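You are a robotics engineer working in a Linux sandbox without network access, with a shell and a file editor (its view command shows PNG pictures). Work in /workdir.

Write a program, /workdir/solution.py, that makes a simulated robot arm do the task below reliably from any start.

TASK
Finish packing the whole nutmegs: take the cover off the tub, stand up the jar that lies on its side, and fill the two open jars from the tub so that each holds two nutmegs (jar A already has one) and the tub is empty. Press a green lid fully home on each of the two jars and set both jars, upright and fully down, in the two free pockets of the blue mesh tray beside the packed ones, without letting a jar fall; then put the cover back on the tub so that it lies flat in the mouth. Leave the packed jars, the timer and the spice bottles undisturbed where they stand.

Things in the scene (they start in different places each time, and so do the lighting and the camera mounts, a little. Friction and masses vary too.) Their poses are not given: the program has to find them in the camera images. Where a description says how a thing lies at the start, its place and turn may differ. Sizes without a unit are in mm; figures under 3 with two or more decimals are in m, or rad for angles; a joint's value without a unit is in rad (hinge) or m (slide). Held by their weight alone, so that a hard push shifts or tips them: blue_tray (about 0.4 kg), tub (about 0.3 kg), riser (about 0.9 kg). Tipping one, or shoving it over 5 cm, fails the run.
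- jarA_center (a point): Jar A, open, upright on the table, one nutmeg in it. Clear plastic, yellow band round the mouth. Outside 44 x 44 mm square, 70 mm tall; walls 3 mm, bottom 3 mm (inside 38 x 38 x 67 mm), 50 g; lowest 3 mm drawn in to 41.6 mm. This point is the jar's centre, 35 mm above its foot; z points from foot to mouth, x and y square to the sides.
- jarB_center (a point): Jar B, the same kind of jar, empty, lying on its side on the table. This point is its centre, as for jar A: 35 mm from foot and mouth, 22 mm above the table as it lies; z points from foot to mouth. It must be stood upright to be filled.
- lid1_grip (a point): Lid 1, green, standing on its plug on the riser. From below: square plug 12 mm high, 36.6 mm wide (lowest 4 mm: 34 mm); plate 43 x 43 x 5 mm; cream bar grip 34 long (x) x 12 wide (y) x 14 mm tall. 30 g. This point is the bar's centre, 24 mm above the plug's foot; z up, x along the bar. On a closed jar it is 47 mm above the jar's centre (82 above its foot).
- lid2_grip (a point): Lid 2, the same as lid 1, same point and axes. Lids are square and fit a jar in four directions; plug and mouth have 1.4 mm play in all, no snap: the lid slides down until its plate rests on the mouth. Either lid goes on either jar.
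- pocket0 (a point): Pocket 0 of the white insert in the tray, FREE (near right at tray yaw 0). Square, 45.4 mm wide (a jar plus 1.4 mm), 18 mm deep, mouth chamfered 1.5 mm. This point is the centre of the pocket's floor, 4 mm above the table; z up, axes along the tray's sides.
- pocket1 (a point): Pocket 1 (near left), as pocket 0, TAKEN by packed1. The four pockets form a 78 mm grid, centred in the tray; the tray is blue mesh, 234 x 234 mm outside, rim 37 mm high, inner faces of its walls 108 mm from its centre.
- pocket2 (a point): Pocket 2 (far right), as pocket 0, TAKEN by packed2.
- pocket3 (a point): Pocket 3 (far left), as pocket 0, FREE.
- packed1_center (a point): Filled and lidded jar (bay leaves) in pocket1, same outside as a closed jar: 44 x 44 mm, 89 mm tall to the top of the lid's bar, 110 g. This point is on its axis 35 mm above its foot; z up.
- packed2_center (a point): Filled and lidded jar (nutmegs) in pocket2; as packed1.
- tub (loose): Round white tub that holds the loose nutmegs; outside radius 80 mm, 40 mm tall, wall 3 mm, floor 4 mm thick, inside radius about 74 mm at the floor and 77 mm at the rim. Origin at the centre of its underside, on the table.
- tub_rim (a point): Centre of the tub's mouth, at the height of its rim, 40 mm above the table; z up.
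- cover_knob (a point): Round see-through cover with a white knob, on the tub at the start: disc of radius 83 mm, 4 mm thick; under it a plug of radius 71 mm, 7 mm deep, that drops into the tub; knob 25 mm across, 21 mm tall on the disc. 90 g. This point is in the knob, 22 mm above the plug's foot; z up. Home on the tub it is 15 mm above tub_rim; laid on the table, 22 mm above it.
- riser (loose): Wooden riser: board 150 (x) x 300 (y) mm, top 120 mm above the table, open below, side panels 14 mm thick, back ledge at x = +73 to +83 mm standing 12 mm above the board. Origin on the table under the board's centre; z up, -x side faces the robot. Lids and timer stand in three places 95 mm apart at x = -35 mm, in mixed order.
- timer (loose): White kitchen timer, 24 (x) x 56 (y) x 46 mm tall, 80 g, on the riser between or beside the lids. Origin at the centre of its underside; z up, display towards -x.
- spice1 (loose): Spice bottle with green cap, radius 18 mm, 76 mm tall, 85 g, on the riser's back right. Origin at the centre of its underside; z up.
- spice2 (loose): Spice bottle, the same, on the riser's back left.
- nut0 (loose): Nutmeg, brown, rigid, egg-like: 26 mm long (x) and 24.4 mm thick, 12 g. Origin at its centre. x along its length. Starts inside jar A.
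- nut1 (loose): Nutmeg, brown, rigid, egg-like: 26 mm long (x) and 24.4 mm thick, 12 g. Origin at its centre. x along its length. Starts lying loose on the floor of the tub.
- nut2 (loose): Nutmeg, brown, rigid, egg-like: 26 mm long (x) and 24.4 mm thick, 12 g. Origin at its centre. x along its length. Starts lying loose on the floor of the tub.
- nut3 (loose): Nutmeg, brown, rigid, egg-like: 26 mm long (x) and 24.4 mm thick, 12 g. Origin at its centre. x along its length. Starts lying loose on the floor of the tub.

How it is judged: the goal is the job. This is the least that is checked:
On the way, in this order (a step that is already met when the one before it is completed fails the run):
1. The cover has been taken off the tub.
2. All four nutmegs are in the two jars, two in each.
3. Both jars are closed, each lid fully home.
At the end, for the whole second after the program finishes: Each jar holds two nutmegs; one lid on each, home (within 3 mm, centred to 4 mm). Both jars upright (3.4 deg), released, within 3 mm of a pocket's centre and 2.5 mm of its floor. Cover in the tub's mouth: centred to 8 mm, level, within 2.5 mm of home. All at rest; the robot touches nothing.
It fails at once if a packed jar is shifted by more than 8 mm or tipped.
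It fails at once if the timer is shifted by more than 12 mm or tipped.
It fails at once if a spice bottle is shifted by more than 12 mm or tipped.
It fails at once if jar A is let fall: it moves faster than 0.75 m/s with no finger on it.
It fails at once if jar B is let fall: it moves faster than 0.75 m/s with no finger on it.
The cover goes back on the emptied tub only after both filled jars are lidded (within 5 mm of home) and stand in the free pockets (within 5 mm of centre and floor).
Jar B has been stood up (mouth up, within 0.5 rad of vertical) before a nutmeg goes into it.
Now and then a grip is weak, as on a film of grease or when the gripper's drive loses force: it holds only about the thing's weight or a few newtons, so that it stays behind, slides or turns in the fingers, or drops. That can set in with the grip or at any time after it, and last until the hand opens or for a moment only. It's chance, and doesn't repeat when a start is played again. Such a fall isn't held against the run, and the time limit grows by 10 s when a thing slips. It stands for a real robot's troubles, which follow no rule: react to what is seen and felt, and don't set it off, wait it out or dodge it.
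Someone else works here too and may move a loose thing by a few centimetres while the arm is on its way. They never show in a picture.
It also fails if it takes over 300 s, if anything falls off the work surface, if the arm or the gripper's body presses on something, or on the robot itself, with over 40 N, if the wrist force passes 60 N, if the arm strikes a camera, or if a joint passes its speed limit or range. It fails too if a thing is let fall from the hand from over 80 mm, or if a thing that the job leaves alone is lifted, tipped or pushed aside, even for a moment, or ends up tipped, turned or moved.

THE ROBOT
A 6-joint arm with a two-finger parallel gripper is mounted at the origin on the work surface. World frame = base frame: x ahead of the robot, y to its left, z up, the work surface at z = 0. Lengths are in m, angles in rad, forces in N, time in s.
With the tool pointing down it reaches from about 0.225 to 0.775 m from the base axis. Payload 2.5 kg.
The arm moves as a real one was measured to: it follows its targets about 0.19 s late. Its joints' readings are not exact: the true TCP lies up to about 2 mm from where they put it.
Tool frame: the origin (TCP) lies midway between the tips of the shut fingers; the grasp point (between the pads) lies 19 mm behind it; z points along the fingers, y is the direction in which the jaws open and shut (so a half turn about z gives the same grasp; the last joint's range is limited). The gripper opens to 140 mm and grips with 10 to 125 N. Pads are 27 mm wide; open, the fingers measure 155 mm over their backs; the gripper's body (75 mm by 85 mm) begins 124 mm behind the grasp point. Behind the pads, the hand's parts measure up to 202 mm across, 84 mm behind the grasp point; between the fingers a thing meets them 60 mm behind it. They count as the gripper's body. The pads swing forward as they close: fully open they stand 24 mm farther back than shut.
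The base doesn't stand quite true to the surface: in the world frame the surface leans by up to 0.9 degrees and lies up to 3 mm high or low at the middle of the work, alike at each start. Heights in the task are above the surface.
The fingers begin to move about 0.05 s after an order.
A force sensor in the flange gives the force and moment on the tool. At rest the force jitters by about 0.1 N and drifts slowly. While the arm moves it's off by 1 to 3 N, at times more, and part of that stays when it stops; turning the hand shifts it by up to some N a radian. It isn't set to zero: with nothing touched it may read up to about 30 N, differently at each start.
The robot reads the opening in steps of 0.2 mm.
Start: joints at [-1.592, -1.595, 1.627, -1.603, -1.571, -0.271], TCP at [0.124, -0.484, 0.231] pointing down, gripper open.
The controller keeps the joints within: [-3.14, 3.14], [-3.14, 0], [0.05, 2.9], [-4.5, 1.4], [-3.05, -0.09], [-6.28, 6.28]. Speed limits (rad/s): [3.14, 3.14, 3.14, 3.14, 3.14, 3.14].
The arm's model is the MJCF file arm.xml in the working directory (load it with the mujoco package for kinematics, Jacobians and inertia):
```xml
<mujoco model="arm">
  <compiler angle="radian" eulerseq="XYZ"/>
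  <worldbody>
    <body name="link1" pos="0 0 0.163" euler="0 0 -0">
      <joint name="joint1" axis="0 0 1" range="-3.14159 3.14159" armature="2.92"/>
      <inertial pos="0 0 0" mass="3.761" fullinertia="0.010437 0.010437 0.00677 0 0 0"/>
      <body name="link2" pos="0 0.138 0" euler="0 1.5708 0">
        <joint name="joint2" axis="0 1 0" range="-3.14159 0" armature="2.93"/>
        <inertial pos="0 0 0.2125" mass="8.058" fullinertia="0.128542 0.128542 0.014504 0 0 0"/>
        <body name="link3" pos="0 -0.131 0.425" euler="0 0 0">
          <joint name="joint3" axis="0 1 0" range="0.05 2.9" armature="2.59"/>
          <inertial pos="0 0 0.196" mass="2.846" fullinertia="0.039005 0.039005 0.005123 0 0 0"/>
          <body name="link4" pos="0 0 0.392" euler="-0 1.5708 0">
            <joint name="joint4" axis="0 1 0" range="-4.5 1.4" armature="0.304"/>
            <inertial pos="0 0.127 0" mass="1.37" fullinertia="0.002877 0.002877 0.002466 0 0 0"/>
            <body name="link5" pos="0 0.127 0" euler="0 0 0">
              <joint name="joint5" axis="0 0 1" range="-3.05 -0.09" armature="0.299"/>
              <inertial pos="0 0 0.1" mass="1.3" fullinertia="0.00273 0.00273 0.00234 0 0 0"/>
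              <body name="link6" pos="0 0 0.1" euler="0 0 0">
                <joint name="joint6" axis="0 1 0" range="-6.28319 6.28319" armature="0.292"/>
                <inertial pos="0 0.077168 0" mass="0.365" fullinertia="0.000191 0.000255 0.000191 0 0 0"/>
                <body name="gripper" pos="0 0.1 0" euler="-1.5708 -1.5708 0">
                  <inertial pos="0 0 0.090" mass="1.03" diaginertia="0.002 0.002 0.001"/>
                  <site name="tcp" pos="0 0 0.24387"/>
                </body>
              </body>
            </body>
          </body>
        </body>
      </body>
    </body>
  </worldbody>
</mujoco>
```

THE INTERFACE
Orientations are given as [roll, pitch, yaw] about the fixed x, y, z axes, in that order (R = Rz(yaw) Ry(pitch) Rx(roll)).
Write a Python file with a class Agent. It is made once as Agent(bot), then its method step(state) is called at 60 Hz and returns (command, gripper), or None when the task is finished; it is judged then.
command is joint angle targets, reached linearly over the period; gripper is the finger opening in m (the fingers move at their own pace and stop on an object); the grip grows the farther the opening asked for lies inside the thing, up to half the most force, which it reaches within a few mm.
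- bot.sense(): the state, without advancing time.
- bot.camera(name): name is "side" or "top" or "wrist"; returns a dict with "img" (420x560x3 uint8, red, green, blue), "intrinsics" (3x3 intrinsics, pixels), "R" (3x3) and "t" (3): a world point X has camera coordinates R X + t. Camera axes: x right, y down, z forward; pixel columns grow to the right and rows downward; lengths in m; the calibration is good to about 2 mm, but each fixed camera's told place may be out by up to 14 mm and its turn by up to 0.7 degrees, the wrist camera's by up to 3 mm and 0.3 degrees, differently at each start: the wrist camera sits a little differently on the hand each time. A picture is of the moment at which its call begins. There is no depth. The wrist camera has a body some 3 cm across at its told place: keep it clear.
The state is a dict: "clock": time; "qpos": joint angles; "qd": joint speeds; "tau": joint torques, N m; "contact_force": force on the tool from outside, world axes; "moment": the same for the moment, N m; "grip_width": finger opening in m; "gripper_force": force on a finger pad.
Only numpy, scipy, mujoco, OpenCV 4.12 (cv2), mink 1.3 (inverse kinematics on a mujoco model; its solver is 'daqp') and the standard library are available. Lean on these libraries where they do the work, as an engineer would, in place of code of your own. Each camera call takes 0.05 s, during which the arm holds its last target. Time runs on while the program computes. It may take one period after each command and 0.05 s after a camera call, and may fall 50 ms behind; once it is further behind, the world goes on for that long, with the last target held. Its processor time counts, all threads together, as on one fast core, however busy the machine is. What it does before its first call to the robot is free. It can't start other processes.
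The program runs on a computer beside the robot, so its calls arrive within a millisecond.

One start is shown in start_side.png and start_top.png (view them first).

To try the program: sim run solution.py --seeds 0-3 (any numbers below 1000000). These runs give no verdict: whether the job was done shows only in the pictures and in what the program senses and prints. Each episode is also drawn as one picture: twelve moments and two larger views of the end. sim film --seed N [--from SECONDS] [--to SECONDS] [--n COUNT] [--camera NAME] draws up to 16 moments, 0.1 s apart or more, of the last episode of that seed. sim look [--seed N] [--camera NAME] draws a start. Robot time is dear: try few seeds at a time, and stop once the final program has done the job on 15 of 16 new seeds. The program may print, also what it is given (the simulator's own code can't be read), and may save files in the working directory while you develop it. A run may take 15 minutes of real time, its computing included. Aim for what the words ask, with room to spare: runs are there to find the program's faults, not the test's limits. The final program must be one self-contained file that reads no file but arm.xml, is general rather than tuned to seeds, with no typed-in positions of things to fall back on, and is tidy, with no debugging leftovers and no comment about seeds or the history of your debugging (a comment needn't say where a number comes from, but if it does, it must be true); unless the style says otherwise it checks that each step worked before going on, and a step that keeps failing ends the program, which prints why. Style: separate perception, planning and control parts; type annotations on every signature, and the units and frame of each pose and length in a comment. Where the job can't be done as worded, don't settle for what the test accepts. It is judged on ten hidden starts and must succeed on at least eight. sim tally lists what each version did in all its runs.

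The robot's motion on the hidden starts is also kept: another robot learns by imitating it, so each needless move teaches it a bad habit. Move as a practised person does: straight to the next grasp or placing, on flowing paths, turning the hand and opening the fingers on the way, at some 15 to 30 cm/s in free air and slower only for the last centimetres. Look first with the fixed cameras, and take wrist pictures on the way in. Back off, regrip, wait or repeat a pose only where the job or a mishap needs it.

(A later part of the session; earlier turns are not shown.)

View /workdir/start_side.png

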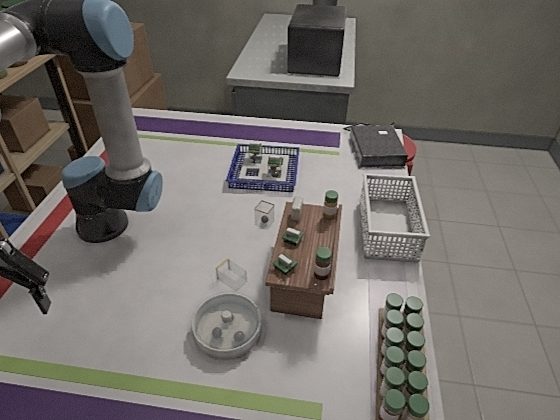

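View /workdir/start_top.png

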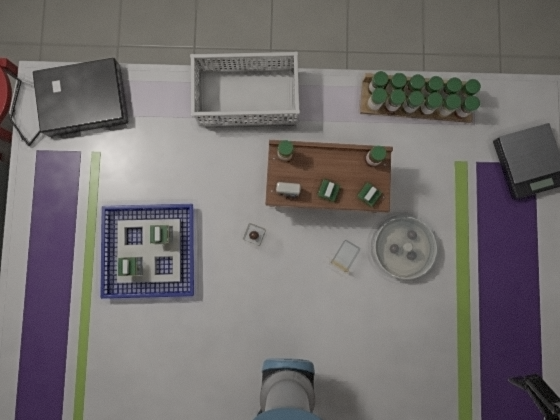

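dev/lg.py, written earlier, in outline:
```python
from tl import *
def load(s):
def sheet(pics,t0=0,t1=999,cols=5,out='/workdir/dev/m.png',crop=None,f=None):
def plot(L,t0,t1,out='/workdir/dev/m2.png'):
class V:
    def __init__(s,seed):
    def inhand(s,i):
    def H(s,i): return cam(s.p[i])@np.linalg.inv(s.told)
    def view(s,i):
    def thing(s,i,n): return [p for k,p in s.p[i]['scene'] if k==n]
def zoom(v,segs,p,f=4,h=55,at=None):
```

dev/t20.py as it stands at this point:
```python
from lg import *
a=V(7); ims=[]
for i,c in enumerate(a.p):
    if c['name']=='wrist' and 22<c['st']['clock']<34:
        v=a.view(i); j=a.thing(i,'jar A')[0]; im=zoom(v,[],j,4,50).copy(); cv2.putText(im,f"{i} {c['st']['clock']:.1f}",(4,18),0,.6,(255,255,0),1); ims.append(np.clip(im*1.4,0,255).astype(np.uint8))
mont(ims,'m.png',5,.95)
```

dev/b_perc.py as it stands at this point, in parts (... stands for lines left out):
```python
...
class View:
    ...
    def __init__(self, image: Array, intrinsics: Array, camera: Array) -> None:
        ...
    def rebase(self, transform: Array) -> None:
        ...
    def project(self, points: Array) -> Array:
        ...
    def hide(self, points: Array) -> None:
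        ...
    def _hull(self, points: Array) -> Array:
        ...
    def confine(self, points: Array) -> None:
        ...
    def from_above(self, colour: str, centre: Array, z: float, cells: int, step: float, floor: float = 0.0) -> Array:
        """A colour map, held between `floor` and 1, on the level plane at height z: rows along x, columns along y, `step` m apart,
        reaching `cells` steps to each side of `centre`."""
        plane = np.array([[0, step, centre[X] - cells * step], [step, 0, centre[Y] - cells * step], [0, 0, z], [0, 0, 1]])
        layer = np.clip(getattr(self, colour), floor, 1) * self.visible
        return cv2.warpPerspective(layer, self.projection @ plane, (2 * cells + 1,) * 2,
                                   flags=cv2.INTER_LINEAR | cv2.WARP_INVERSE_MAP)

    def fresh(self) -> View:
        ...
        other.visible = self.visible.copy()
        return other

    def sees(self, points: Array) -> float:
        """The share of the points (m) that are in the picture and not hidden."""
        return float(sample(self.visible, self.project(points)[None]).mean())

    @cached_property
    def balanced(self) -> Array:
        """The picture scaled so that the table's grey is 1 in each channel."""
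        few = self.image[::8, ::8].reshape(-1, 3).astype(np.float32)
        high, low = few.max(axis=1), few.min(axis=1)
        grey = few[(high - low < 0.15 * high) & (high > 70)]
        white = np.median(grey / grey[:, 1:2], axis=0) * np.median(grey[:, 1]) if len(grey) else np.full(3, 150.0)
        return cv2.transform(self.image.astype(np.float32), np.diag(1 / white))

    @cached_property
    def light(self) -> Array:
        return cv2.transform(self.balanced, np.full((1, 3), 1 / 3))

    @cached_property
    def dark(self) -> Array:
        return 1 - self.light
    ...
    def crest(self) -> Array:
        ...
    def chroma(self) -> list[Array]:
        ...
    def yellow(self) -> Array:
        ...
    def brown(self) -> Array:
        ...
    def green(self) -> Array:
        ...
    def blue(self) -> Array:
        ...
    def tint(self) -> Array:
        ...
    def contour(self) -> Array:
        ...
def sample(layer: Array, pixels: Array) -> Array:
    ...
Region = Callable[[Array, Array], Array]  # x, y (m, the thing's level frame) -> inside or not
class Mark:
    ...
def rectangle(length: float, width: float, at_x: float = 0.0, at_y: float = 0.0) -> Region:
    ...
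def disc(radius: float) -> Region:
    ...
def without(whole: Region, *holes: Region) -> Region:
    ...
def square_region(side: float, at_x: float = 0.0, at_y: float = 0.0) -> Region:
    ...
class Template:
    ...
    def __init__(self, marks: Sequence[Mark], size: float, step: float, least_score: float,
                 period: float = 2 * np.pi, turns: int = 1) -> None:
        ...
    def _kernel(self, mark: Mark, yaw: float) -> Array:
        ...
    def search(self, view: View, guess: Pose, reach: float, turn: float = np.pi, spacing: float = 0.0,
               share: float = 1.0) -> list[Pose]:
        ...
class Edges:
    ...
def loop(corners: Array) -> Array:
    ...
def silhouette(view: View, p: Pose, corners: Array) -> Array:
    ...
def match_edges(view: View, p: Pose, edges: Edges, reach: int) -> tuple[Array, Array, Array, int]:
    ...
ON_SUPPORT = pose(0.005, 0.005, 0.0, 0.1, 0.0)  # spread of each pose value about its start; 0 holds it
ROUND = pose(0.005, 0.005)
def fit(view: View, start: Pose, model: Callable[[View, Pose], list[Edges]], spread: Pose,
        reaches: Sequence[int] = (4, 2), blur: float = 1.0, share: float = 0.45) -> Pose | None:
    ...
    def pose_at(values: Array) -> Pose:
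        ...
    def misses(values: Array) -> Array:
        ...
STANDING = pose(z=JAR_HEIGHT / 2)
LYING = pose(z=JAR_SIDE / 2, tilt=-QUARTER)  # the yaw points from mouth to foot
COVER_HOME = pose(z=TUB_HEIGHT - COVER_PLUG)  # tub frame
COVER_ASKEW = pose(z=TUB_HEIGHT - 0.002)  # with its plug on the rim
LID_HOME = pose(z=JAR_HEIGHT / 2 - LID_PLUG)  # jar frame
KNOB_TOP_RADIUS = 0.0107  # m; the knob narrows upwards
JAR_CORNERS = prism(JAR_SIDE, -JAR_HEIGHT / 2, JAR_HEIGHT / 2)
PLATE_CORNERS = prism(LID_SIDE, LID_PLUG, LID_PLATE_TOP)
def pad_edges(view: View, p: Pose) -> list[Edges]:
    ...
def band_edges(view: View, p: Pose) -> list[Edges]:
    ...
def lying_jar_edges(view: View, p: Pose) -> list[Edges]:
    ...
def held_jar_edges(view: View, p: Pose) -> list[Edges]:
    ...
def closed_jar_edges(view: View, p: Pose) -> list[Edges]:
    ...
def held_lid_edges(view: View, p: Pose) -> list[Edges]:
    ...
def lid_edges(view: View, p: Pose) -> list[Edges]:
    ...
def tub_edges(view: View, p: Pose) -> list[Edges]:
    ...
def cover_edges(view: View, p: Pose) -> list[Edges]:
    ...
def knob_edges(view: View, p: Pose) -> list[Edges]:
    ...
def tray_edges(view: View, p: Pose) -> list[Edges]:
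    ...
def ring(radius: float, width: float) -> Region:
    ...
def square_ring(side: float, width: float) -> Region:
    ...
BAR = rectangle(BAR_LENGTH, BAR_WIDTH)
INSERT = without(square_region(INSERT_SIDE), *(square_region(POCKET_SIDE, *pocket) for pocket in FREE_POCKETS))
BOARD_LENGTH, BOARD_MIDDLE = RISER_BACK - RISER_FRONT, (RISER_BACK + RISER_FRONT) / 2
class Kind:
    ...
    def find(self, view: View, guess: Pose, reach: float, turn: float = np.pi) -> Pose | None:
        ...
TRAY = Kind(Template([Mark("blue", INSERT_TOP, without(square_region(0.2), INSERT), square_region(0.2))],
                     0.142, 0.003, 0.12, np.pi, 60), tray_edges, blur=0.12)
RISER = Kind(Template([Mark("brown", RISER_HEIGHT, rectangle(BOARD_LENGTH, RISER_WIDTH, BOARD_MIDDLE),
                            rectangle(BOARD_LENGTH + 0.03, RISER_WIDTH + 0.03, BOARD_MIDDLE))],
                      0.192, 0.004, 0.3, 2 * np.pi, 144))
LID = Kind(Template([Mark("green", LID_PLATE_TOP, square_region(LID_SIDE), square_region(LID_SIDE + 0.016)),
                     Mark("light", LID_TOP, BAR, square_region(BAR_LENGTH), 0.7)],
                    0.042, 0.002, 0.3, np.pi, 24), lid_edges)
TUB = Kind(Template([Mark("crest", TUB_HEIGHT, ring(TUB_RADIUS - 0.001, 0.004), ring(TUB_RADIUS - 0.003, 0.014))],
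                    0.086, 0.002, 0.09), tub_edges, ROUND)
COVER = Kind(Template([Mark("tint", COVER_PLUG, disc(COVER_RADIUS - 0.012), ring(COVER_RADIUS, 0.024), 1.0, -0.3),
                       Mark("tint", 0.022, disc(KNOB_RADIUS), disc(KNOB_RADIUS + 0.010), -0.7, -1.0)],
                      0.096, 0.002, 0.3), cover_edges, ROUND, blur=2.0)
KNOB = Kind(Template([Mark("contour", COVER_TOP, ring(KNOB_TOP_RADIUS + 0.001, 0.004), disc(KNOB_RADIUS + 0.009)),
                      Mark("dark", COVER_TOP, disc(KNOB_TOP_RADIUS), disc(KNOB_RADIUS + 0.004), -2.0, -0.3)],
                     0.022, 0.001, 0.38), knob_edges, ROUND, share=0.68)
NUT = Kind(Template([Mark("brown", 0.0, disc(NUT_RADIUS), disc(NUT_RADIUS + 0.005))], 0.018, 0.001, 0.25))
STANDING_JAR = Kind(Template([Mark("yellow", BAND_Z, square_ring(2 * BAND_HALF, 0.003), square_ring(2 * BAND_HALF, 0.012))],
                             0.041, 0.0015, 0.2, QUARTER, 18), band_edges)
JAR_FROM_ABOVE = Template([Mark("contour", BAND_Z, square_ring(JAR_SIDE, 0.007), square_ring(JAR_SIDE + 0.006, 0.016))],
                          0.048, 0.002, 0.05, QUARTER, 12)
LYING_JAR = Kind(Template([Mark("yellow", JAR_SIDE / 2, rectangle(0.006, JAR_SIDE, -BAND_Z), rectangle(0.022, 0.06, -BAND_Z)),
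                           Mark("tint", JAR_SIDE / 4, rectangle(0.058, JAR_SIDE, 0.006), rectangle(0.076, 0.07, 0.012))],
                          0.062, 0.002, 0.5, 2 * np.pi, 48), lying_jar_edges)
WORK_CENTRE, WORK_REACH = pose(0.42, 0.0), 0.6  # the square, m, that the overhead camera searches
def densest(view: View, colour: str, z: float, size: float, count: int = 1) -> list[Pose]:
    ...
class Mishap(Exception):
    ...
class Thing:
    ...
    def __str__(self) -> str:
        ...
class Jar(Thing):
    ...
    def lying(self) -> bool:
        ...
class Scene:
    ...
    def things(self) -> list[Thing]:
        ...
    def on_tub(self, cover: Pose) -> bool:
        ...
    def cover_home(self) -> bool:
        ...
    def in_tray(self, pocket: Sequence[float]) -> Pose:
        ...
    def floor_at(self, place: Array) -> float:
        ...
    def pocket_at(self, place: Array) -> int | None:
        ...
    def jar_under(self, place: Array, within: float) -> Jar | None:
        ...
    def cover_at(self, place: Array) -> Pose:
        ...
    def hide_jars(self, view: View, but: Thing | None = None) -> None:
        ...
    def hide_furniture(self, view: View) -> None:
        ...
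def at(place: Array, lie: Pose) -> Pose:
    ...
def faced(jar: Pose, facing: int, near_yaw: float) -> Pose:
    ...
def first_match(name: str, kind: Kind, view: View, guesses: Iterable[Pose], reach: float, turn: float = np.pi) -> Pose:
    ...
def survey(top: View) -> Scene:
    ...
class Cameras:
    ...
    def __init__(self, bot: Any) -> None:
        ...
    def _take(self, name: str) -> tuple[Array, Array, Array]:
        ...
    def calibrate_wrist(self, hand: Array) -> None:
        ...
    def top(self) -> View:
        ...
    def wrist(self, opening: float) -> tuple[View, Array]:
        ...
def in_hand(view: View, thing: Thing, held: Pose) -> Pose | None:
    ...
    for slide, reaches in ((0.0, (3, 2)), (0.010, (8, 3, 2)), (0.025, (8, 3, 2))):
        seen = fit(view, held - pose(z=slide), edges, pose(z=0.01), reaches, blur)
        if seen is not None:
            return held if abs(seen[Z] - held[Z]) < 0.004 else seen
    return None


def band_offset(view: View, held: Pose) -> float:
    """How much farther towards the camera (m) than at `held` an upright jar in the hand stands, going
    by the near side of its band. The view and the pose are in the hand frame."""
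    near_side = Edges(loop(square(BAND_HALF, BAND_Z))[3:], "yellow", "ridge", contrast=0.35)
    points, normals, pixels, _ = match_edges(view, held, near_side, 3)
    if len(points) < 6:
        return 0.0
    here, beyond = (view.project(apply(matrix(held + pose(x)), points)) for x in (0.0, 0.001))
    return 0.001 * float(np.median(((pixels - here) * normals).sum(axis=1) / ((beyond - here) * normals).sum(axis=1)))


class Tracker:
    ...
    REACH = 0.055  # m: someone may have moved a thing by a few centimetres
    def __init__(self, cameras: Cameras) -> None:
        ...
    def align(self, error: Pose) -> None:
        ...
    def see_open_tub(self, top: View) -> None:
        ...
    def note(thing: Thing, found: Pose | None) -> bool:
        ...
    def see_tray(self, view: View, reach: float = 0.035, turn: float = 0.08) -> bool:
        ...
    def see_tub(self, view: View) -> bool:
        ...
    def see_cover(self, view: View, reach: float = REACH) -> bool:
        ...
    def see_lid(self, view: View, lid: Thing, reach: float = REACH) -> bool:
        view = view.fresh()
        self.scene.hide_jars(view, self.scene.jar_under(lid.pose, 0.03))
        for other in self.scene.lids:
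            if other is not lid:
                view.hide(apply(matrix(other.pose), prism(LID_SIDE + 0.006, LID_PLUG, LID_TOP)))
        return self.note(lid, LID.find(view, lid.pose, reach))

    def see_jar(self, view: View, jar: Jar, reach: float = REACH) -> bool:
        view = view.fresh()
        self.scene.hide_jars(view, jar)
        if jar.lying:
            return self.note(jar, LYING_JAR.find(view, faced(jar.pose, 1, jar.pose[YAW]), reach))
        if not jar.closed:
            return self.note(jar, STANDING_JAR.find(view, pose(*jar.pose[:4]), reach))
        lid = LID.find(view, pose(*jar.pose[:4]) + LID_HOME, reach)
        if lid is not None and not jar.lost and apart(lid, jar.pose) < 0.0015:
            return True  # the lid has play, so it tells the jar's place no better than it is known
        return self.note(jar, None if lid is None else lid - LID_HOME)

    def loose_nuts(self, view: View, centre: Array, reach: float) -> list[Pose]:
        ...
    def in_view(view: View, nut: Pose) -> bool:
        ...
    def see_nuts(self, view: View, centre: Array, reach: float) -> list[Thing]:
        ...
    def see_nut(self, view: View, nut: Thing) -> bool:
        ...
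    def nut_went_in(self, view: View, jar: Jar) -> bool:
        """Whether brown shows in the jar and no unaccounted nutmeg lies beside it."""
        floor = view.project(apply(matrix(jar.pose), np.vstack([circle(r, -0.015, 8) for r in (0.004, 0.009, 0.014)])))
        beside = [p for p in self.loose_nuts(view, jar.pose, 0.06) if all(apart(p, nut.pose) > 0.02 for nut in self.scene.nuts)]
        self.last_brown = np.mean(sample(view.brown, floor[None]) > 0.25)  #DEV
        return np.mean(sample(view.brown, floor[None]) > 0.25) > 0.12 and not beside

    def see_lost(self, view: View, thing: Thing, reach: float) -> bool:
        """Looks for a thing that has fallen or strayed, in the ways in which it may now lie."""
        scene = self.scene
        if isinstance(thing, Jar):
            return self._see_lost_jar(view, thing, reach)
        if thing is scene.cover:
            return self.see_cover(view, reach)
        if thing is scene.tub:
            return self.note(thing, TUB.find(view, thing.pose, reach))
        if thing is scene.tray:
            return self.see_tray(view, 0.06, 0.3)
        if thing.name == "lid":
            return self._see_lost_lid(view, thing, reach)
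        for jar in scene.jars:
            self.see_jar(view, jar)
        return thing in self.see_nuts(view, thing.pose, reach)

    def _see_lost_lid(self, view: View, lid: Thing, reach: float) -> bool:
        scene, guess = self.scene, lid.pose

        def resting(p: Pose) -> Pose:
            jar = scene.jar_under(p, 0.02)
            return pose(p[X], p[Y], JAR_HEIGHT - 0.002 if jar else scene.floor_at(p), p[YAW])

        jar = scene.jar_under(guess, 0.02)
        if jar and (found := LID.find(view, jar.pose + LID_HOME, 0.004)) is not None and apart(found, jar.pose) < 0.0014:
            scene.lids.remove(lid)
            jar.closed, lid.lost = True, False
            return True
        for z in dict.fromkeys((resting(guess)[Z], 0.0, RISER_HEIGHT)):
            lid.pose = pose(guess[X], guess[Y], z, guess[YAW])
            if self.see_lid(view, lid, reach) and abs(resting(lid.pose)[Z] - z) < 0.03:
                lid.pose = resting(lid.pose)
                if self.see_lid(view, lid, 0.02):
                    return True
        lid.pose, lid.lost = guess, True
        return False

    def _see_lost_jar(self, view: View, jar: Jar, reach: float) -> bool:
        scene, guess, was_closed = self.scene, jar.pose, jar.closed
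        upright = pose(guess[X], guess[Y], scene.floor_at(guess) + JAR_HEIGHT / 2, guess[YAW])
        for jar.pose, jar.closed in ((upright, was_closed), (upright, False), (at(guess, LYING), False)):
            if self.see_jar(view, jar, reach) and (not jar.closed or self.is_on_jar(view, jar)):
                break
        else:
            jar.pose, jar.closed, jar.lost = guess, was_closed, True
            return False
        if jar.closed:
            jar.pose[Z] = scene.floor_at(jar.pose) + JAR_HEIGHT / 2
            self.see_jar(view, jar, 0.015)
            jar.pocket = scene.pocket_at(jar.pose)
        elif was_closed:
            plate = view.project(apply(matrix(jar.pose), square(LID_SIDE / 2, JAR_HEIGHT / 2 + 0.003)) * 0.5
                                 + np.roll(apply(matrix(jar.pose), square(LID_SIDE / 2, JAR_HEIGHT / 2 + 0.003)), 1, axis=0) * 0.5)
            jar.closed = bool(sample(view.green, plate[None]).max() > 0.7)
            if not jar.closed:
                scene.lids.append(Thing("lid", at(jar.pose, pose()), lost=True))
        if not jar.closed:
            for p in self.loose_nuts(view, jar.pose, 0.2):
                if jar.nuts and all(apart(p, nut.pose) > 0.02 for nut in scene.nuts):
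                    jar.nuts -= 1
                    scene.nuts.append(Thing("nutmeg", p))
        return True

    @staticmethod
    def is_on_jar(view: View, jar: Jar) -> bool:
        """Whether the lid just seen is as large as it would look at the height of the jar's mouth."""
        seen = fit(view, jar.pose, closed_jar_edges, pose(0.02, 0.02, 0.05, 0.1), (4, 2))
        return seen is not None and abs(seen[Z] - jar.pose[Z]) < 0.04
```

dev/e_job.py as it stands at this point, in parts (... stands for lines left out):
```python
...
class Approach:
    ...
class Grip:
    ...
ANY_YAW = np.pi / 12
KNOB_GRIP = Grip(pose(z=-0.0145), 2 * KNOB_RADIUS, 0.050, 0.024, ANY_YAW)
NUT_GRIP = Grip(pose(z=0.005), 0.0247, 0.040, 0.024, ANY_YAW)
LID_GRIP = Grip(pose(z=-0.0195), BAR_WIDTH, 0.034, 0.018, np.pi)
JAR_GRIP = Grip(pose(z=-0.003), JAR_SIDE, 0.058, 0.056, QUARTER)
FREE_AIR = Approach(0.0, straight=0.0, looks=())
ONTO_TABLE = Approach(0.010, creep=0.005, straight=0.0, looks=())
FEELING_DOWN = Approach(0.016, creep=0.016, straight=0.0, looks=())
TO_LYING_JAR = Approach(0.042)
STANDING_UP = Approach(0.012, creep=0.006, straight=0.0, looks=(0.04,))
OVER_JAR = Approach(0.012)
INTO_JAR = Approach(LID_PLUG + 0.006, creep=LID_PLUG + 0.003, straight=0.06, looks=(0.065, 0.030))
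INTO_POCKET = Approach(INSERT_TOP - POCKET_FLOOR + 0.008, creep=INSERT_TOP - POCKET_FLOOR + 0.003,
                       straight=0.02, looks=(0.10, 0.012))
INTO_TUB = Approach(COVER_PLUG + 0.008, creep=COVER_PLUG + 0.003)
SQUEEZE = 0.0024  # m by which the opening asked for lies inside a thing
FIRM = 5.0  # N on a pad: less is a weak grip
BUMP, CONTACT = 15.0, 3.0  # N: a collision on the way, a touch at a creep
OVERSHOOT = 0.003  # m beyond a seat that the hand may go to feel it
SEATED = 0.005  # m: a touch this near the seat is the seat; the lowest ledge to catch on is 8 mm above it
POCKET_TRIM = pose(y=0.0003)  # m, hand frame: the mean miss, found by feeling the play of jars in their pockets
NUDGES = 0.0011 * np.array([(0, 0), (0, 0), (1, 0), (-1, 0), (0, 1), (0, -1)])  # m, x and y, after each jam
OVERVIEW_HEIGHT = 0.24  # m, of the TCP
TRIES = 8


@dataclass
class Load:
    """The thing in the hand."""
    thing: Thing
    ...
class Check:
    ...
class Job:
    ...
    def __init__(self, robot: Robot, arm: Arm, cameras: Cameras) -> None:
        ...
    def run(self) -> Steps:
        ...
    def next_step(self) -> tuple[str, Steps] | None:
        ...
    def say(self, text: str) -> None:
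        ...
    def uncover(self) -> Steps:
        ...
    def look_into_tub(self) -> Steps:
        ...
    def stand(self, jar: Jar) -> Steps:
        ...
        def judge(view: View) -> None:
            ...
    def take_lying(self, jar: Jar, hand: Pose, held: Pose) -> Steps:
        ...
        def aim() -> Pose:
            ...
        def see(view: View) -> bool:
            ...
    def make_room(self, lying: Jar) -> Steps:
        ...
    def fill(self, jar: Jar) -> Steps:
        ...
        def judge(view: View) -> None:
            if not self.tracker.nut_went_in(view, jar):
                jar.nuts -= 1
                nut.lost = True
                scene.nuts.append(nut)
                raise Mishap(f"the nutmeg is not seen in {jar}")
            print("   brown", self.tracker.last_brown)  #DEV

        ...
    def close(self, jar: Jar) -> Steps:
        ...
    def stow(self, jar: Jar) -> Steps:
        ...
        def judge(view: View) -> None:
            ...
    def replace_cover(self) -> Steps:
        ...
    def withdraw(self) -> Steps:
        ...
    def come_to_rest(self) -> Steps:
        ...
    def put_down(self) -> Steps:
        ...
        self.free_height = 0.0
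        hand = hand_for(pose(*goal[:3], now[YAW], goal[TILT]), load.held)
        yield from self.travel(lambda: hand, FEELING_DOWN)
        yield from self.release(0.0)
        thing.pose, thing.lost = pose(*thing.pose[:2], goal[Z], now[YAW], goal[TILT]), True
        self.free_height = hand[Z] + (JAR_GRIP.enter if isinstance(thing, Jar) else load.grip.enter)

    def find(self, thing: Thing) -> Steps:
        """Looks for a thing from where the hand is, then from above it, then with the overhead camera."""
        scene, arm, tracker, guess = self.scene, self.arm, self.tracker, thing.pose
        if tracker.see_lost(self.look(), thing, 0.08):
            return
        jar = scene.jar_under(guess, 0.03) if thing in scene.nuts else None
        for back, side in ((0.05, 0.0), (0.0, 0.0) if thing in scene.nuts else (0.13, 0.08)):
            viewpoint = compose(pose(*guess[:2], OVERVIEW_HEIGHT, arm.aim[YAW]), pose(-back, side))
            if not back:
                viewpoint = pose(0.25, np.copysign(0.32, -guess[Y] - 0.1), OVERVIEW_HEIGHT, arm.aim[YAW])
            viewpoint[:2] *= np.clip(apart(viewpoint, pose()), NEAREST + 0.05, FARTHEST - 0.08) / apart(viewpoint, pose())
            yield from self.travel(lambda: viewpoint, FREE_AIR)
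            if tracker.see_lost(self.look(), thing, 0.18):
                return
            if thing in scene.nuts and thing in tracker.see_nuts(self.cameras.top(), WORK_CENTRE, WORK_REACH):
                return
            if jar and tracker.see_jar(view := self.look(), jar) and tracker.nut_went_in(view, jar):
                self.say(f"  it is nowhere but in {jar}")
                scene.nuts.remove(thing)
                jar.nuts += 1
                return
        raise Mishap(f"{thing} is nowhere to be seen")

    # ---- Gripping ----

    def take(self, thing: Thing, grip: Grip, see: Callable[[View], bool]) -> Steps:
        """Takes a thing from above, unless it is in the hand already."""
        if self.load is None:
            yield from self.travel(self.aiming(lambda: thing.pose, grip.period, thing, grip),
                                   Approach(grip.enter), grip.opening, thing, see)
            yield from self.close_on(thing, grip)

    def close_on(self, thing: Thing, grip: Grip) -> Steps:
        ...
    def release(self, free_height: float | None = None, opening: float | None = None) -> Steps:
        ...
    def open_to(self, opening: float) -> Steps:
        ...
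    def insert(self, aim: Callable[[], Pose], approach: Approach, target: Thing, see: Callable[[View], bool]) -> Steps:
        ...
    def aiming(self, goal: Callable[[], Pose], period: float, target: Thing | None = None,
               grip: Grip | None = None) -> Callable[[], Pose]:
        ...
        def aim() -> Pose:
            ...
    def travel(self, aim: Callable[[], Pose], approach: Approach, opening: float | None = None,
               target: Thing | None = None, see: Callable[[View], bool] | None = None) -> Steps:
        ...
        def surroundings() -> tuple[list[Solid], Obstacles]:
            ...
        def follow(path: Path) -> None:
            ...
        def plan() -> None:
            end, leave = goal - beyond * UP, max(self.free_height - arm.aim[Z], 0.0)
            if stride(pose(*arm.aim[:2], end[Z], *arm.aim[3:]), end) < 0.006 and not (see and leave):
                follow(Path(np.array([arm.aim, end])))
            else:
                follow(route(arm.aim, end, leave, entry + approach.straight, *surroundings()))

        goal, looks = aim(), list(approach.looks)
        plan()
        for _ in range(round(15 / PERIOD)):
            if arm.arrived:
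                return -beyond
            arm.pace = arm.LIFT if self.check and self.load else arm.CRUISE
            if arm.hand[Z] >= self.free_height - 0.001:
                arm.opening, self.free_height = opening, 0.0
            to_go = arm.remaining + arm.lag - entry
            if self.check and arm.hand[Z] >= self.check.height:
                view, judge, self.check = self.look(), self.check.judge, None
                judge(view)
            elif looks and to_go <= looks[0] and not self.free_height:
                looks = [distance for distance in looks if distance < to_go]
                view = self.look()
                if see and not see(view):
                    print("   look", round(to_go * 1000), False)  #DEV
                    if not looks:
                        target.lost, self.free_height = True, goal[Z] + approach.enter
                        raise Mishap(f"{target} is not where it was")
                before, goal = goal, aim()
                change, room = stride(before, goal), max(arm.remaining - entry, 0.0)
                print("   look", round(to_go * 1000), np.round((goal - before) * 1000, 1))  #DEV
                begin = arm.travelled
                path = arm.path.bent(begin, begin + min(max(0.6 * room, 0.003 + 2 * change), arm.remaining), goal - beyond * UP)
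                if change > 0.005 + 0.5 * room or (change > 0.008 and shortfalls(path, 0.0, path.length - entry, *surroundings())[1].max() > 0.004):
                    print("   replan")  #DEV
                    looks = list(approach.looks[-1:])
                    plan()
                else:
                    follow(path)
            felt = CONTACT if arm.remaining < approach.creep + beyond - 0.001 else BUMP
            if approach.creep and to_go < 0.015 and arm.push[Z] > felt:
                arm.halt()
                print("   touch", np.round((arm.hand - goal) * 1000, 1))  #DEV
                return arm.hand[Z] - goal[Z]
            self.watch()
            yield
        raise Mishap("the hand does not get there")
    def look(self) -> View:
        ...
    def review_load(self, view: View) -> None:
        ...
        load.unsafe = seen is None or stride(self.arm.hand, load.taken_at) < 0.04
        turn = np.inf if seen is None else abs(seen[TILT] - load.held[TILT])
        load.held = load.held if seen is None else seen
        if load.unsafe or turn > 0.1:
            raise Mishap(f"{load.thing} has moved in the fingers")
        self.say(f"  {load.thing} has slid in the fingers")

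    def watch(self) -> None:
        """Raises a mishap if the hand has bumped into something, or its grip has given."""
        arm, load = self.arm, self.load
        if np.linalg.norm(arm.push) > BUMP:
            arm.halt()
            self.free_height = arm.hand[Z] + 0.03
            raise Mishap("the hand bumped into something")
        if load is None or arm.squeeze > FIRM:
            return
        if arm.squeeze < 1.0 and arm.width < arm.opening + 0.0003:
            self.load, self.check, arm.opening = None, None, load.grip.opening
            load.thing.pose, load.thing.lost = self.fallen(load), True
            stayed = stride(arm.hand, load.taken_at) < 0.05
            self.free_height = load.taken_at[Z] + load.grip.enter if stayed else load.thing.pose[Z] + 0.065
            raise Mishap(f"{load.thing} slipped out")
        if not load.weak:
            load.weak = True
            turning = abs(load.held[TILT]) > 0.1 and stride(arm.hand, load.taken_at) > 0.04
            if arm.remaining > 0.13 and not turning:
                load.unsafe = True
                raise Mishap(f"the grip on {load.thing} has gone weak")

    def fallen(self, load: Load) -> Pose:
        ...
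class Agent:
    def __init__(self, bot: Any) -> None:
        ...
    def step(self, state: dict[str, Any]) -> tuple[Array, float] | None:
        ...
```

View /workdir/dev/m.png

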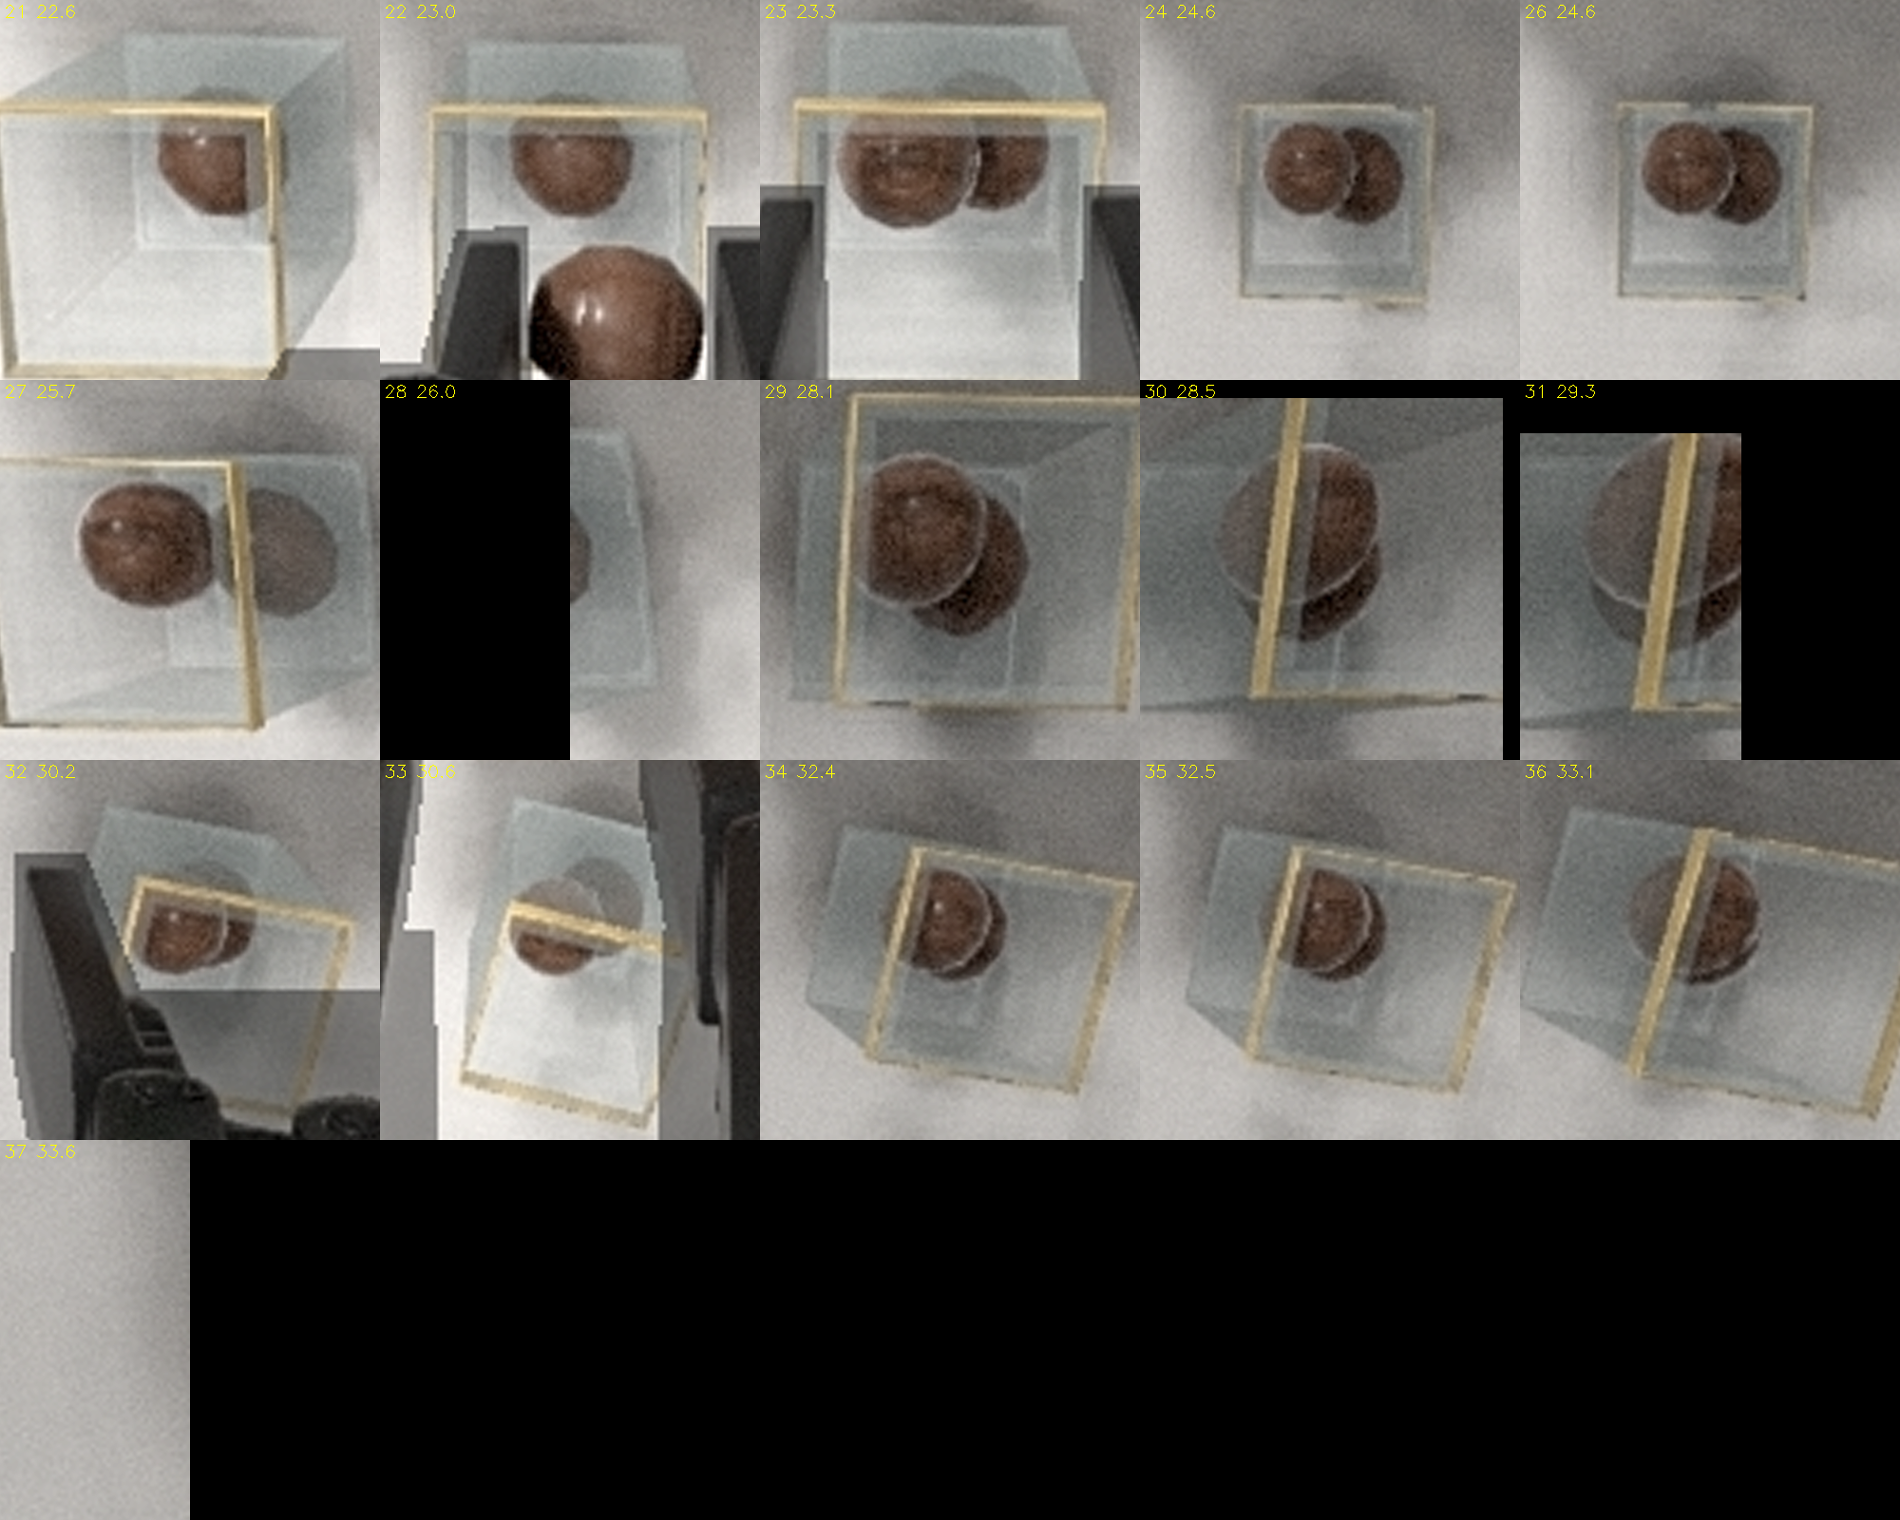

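```bash
cd /workdir/dev; python - <<'E'
s=open('b_perc.py').read()
s=s.replace('''        return self.note(lid, LID.find(view, lid.pose, reach))
''','''        return self.note(lid, upright_lid(view, lid.pose, reach))
''')
s=s.replace('''def band_offset(''','''def upright_lid(view: View, guess: Pose, reach: float) -> Pose | None:
    """A lid within `reach` (m) of the guess, if its bar shows on top of it."""
    lid = LID.find(view, guess, reach)
    if lid is None:
        return None
    bar = np.linspace((-0.012, 0.0, LID_TOP), (0.012, 0.0, LID_TOP), 7)
    return lid if np.median(sample(view.green, view.project(apply(matrix(lid), bar))[None])) < 0.5 else None


def band_offset(''',1)
s=s.replace("lid = LID.find(view, pose(*jar.pose[:4]) + LID_HOME, reach)","lid = upright_lid(view, pose(*jar.pose[:4]) + LID_HOME, reach)")
s=s.replace("(found := LID.find(view, jar.pose + LID_HOME, 0.004))","(found := upright_lid(view, jar.pose + LID_HOME, 0.004))")
open('b_perc.py','w').write(s)
s=open('e_job.py').read()
s=s.replace('''        goal, looks = aim(), list(approach.looks)
        plan()
''','''        goal, looks = aim(), list(approach.looks)
        if see and arm.hand[Z] < self.free_height and apart(arm.aim, goal) < 0.02:
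            yield from self.withdraw()
        plan()
''')
s=s.replace('''            self.watch()
            yield
''','''            if np.linalg.norm(arm.push) > BUMP:
                arm.halt()
                self.free_height = arm.hand[Z] + 0.03
                if target and not self.load:
                    target.lost = True
                raise Mishap("the hand bumped into something")
            self.watch_grip()
            yield
''')
s=s.replace('''    def watch(self) -> None:
        """Raises a mishap if the hand has bumped into something, or its grip has given."""
        arm, load = self.arm, self.load
        if np.linalg.norm(arm.push) > BUMP:
            arm.halt()
            self.free_height = arm.hand[Z] + 0.03
            raise Mishap("the hand bumped into something")
''','''    def watch_grip(self) -> None:
        """Raises a mishap if the load has slipped out, or if the grip has gone weak with far to go."""
        arm, load = self.arm, self.load
''')
open('e_job.py','w').write(s)
E
cat > t20.py <<'E'
from lg import *
def barg(v,lid):
    bar = np.linspace((-0.012, 0.0, LID_TOP), (0.012, 0.0, LID_TOP), 7)
    return sample(v.green, v.project(apply(matrix(lid), bar))[None]).round(1)
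for s in range(1,8):
  a=V(s)
  for i,c in enumerate(a.p):
    if c['name']=='wrist' and c['scene'] and not c['load'] and c['st']['clock']>20:
        v=a.view(i)
        for n,p in c['scene']:
            g=p if n=='lid' else pose(*p[:4])+LID_HOME if n.startswith('jar') else None
            if g is None or apart(g,a.H(i)[:3,3])>.09: continue
            f=LID.find(v,g,.03)
            if f is not None: print(s,i,n,round(f[YAW]-g[YAW],2),barg(v,f), upright_lid(v,g,.03) is not None)
E
python t20.py
```

```text
1 27 lid 0.04 [[-0. -0. -0.  0.  0.  0. -0.]] True
1 28 lid -0.0 [[0. 0. 0. 0. 0. 0. 0.]] True
1 32 jar B 0.0 [[1.  1.  0.  0.  0.  1.1 1.2]] False
1 35 lid 0.05 [[-0. -0. -0. -0. -0.  0. -0.]] True
1 36 lid -0.0 [[ 0. -0.  0. -0. -0. -0.  0.]] True
1 40 jar A -0.0 [[ 1.4  1.  -0.  -0.1 -0.1  0.8  0.9]] False
2 25 lid 0.04 [[ 0.  0.  0. -0.  0.  0.  0.]] True
2 26 lid -0.0 [[-0. -0.  0.  0.  0.  0.  0.]] True
2 29 jar B -0.0 [[ 2.   1.8 -0.   0.   0.   1.5  1.8]] False
2 33 jar B 0.0 [[-0.1 -0.1 -0.1 -0.  -0.   0.  -0. ]] True
2 34 lid 0.01 [[ 0.  0.  0.  0. -0.  0.  0.]] True
2 35 lid 0.0 [[0. 0. 0. 0. 0. 0. 0.]] True
2 38 jar A -0.0 [[-0. -0. -0. -0. -0.  0.  0.]] True
2 42 jar A 0.01 [[-0.1 -0.  -0.1 -0.  -0.  -0.   0. ]] True
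3 24 lid -0.06 [[0. 0. 0. 0. 0. 0. 0.]] True
3 25 lid -0.01 [[ 0.  0.  0.  0.  0.  0. -0.]] True
3 28 jar B -0.0 [[-0.  0.  0. -0.  0.  0.  0.]] True
3 32 jar B -0.0 [[-0. -0. -0. -0.  0. -0.  0.]] True
3 33 lid 0.01 [[-0.  0.  0. -0.  0. -0.  0.]] True
3 34 lid -0.0 [[-0. -0. -0. -0.  0.  0.  0.]] True
3 37 jar A 0.0 [[-0. -0.  0.  0.  0.  0.  0.]] True
3 41 jar A 0.01 [[-0. -0. -0. -0. -0.  0.  0.]] True
4 25 lid -0.0 [[-0. -0. -0.  0.  0.  0.  0.]] True
4 28 jar B -0.0 [[ 0.  0. -0. -0. -0. -0.  0.]] True
4 33 jar B -0.01 [[-0. -0. -0. -0. -0.  0.  0.]] True
4 34 lid 0.08 [[0. 0. 0. 0. 0. 0. 0.]] True
4 35 lid -0.0 [[ 0.  0.  0. -0.  0.  0.  0.]] True
4 38 jar A -0.0 [[0. 0. 0. 0. 0. 0. 0.]] True
4 42 jar A -0.01 [[-0. -0. -0. -0. -0. -0. -0.]] True
5 24 lid -0.04 [[ 0.  0.  0.  0.  0. -0.  0.]] True
5 25 lid -0.0 [[ 0.  0.  0.  0. -0. -0.  0.]] True
5 28 jar B -0.0 [[-0. -0. -0.  0. -0. -0.  0.]] True
5 32 jar B 0.01 [[-0. -0. -0. -0. -0. -0. -0.]] True
5 33 lid 0.02 [[-0. -0. -0. -0. -0. -0. -0.]] True
5 34 lid -0.01 [[0. 0. 0. 0. 0. 0. 0.]] True
5 37 jar A 0.0 [[-0.1 -0.  -0.  -0.1  0.   0.   0. ]] True
5 41 jar A 0.01 [[-0.   0.  -0.  -0.  -0.  -0.  -0.1]] True
6 36 jar B 0.0 [[ 0.   0.1 -0.1 -0.   0.1  0.1  0.1]] True
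6 37 lid -0.04 [[-0. -0. -0.  0.  0. -0. -0.]] True
6 38 lid 0.01 [[-0.  0. -0.  0.  0.  0. -0.]] True
6 40 lid 0.0 [[-0. -0.  0.  0. -0. -0.  0.]] True
6 41 lid -0.0 [[-0. -0. -0. -0. -0. -0.  0.]] True
6 44 jar B -0.0 [[ 1.5  1.5 -0.  -0.   0.   1.8  1.7]] False
6 47 jar B -0.03 [[-0. -0. -0. -0.  0.  0.  0.]] True
6 48 jar B -0.0 [[-0. -0. -0. -0. -0. -0. -0.]] True
6 52 jar B -0.0 [[ 0.  0. -0.  0.  0.  0. -0.]] True
6 53 lid -0.02 [[-0. -0. -0. -0. -0. -0. -0.]] True
6 54 lid -0.0 [[-0. -0. -0. -0. -0. -0. -0.]] True
6 57 jar A -0.0 [[-0.  0. -0.  0. -0. -0. -0.]] True
6 57 lid -0.01 [[ 0. -0.  0. -0. -0.  0. -0.]] True
6 58 jar A -0.01 [[ 0.   0.  -0.  -0.  -0.1 -0.  -0. ]] True
6 62 jar A 0.01 [[ 0.  0.  0.  0.  0.  0. -0.]] True
7 33 lid -0.01 [[0. 0. 0. 0. 0. 0. 0.]] True
7 36 lid -0.25 [[2.7 2.7 3.  2.7 2.7 2.6 2.5]] False
7 37 lid -0.0 [[2.8 2.8 2.9 3.  3.  2.7 2.6]] False
```

```bash
cd /workdir/dev; python - <<'E'
s=open('b_perc.py').read()
a=s.index('def upright_lid'); b=s.index('def band_offset(')
s=s[:a]+'''def upright_lid(view: View, guess: Pose, reach: float) -> Pose | None:
    """A lid within `reach` (m) of the guess whose bar shows on top of it, with its x along the bar."""
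    plate = LID.find(view, guess, reach)
    if plate is None:
        return None
    bar = np.linspace((-0.012, 0.0, LID_TOP), (0.012, 0.0, LID_TOP), 7)
    return next((lid for lid in (plate, plate + pose(yaw=QUARTER))
                 if view.share_of("green", apply(matrix(lid), bar), 0.5) < 0.4), None)


'''+s[b:]
s=s.replace('''    @cached_property
    def balanced(''','''    def share_of(self, colour: str, points: Array, level: float) -> float:
        """The share of the points (m) at which a colour map is above `level`."""
        return float(np.mean(sample(getattr(self, colour), self.project(points)[None]) > level))

    @cached_property
    def balanced(''',1)
a=s.index('        floor = view.project(apply(matrix(jar.pose), np.vstack'); b=s.index('    def see_lost(')
s=s[:a]+'''        inside = apply(matrix(jar.pose), np.vstack([circle(radius, -0.015, 8) for radius in (0.004, 0.009, 0.014)]))
        return view.share_of("brown", inside, 0.25) > 0.12 and not self.strays(view, jar.pose, 0.06)

    def strays(self, view: View, centre: Array, reach: float) -> list[Pose]:
        """The loose nutmegs within `reach` (m) of `centre` that lie where none was known to."""
        return [p for p in self.loose_nuts(view, centre, reach) if all(apart(p, nut.pose) > 0.02 for nut in self.scene.nuts)]

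'''+s[b:]
a=s.index('    def _see_lost_jar(')
s=s[:a]+'''    def _see_lost_jar(self, view: View, jar: Jar, reach: float) -> bool:
        """Tries the jar upright and lying, and notes what it has lost of its lid and its nutmegs."""
        scene, guess, was_closed = self.scene, jar.pose, jar.closed
        upright = pose(guess[X], guess[Y], scene.floor_at(guess) + JAR_HEIGHT / 2, guess[YAW])
        for lie, closed in ((upright, was_closed), (upright, False), (at(guess, LYING), False)):
            jar.pose, jar.closed = lie, closed
            if self.see_jar(view, jar, reach) and (not closed or lid_is_on(view, jar.pose)):
                break
        else:
            jar.pose, jar.closed, jar.lost = guess, was_closed, True
            return False
        if jar.closed:
            jar.pose[Z] = scene.floor_at(jar.pose) + JAR_HEIGHT / 2
            self.see_jar(view, jar, 0.015)
            jar.pocket = scene.pocket_at(jar.pose)
        elif was_closed:
            plate_sides = apply(matrix(jar.pose), circle(LID_SIDE / 2, JAR_HEIGHT / 2 + 0.003, 4))
            jar.closed = view.share_of("green", plate_sides, 0.7) > 0
            if not jar.closed:
                scene.lids.append(Thing("lid", at(jar.pose, pose()), lost=True))
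        if not jar.closed:
            spilt = self.strays(view, jar.pose, 0.2)[:jar.nuts]
            jar.nuts -= len(spilt)
            scene.nuts += [Thing("nutmeg", p) for p in spilt]
        return True


'''
s=s.replace('''def band_offset(''','''def lid_is_on(view: View, jar: Pose) -> bool:
    """Whether the lid over a jar's pose is as large as it would look at the height of the jar's mouth."""
    seen = fit(view, jar, closed_jar_edges, pose(0.02, 0.02, 0.05, 0.1), (4, 2))
    return seen is not None and abs(seen[Z] - jar[Z]) < 0.04


def band_offset(''',1)
s=s.replace('''        """A colour map, held between `floor` and 1, on the level plane at height z: rows along x, columns along y, `step` m apart,
        reaching `cells` steps to each side of `centre`."""''','''        """A colour map, held between `floor` and 1, on the level plane at height z (m): rows along x,
        columns along y, `step` m apart, reaching `cells` steps to each side of `centre`."""''')
open('b_perc.py','w').write(s)

s=open('e_job.py').read()
s=s.replace('''            print("   brown", self.tracker.last_brown)  #DEV\n''','')
a=s.index('    def find(self'); b=s.index('    # ---- Gripping')
s=s[:a]+'''    def find(self, thing: Thing) -> Steps:
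        """Looks for a thing from where the hand is, then from above it, then from one side."""
        tracker, guess = self.tracker, thing.pose
        if tracker.see_lost(self.look(), thing, 0.08):
            return
        for offset in VIEWPOINTS:
            viewpoint = compose(pose(*guess[:2], OVERVIEW_HEIGHT, self.arm.aim[YAW]), offset)
            viewpoint[:2] *= np.clip(apart(viewpoint, pose()), NEAREST + 0.05, FARTHEST - 0.08) / apart(viewpoint, pose())
            yield from self.travel(lambda: viewpoint, FREE_AIR)
            view = self.look()
            if tracker.see_lost(view, thing, 0.18) or (thing in self.scene.nuts and self.trace_nut(view, thing)):
                return
        raise Mishap(f"{thing} is not seen lying in a way in which it can be taken")

    def trace_nut(self, view: View, nut: Thing) -> bool:
        """Accounts for a nutmeg that is not near where it fell: it has rolled farther, or dropped into a jar."""
        scene, tracker = self.scene, self.tracker
        if nut in tracker.see_nuts(self.cameras.top(), WORK_CENTRE, WORK_REACH):
            return True
        jar = scene.jar_under(nut.pose, 0.03)
        if not (jar and tracker.see_jar(view, jar) and tracker.nut_went_in(view, jar)):
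            return False
        self.say(f"  it is nowhere but in {jar}")
        scene.nuts.remove(nut)
        jar.nuts += 1
        return True

'''+s[b:]
s=s.replace('''OVERVIEW_HEIGHT = 0.24  # m, of the TCP
''','''OVERVIEW_HEIGHT = 0.24  # m, of the TCP while a thing is sought
VIEWPOINTS = (pose(-0.05), pose(-0.16, 0.10), pose(-0.05, -0.16))  # m, hand frame: from where it is thought to be
''')
s=s.replace("TRIES = 8","TRIES = 6")
open('e_job.py','w').write(s)
E
python t20.py | grep -c False
cat > build.sh <<'E'
#!/bin/bash
cd /workdir; cat dev/a_head.py dev/b_perc.py dev/c_plan.py dev/d_ctrl.py dev/e_job.py | grep -v '#DEV' > solution.py
python -c "import ast;ast.parse(open('solution.py').read())" && wc solution.py; awk 'length>125{print FILENAME": "NR": "length}' solution.py
E
chmod +x build.sh; ./build.sh; python -m pyflakes ../solution.py 2>&1 | head; python - <<'E'
import ast,re
t=open('/workdir/solution.py').read(); m=ast.parse(t)
names=set()
for n in ast.walk(m):
    if isinstance(n,(ast.FunctionDef,ast.ClassDef)): names.add(n.name)
    if isinstance(n,ast.Name) and isinstance(n.ctx,ast.Store): names.add(n.id)
    if isinstance(n,ast.Attribute) and isinstance(n.ctx,ast.Store): names.add(n.attr)
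    if isinstance(n,ast.alias): names.add((n.asname or n.name))
    if isinstance(n,ast.FunctionDef):
        if n.returns is None or any(a.annotation is None and a.arg!='self' for a in n.args.args): print('untyped',n.name)
print([n for n in names if len(re.findall(r'\b'+re.escape(n)+r'\b',t))<2])
E
```

```text
2
  2036  12333 101815 solution.py
solution.py: 349: 128
solution.py: 476: 127
solution.py: 585: 126
solution.py: 1102: 127
solution.py: 1104: 128
solution.py: 1140: 130
solution.py: 1339: 127
solution.py: 1477: 128
solution.py: 1620: 133
solution.py: 1791: 127
solution.py: 1948: 128
solution.py: 1949: 148
solution.py: 2019: 126
../solution.py:1852:21: local variable 'load' is assigned to but never used
['Agent', 'annotations', '__str__']
```

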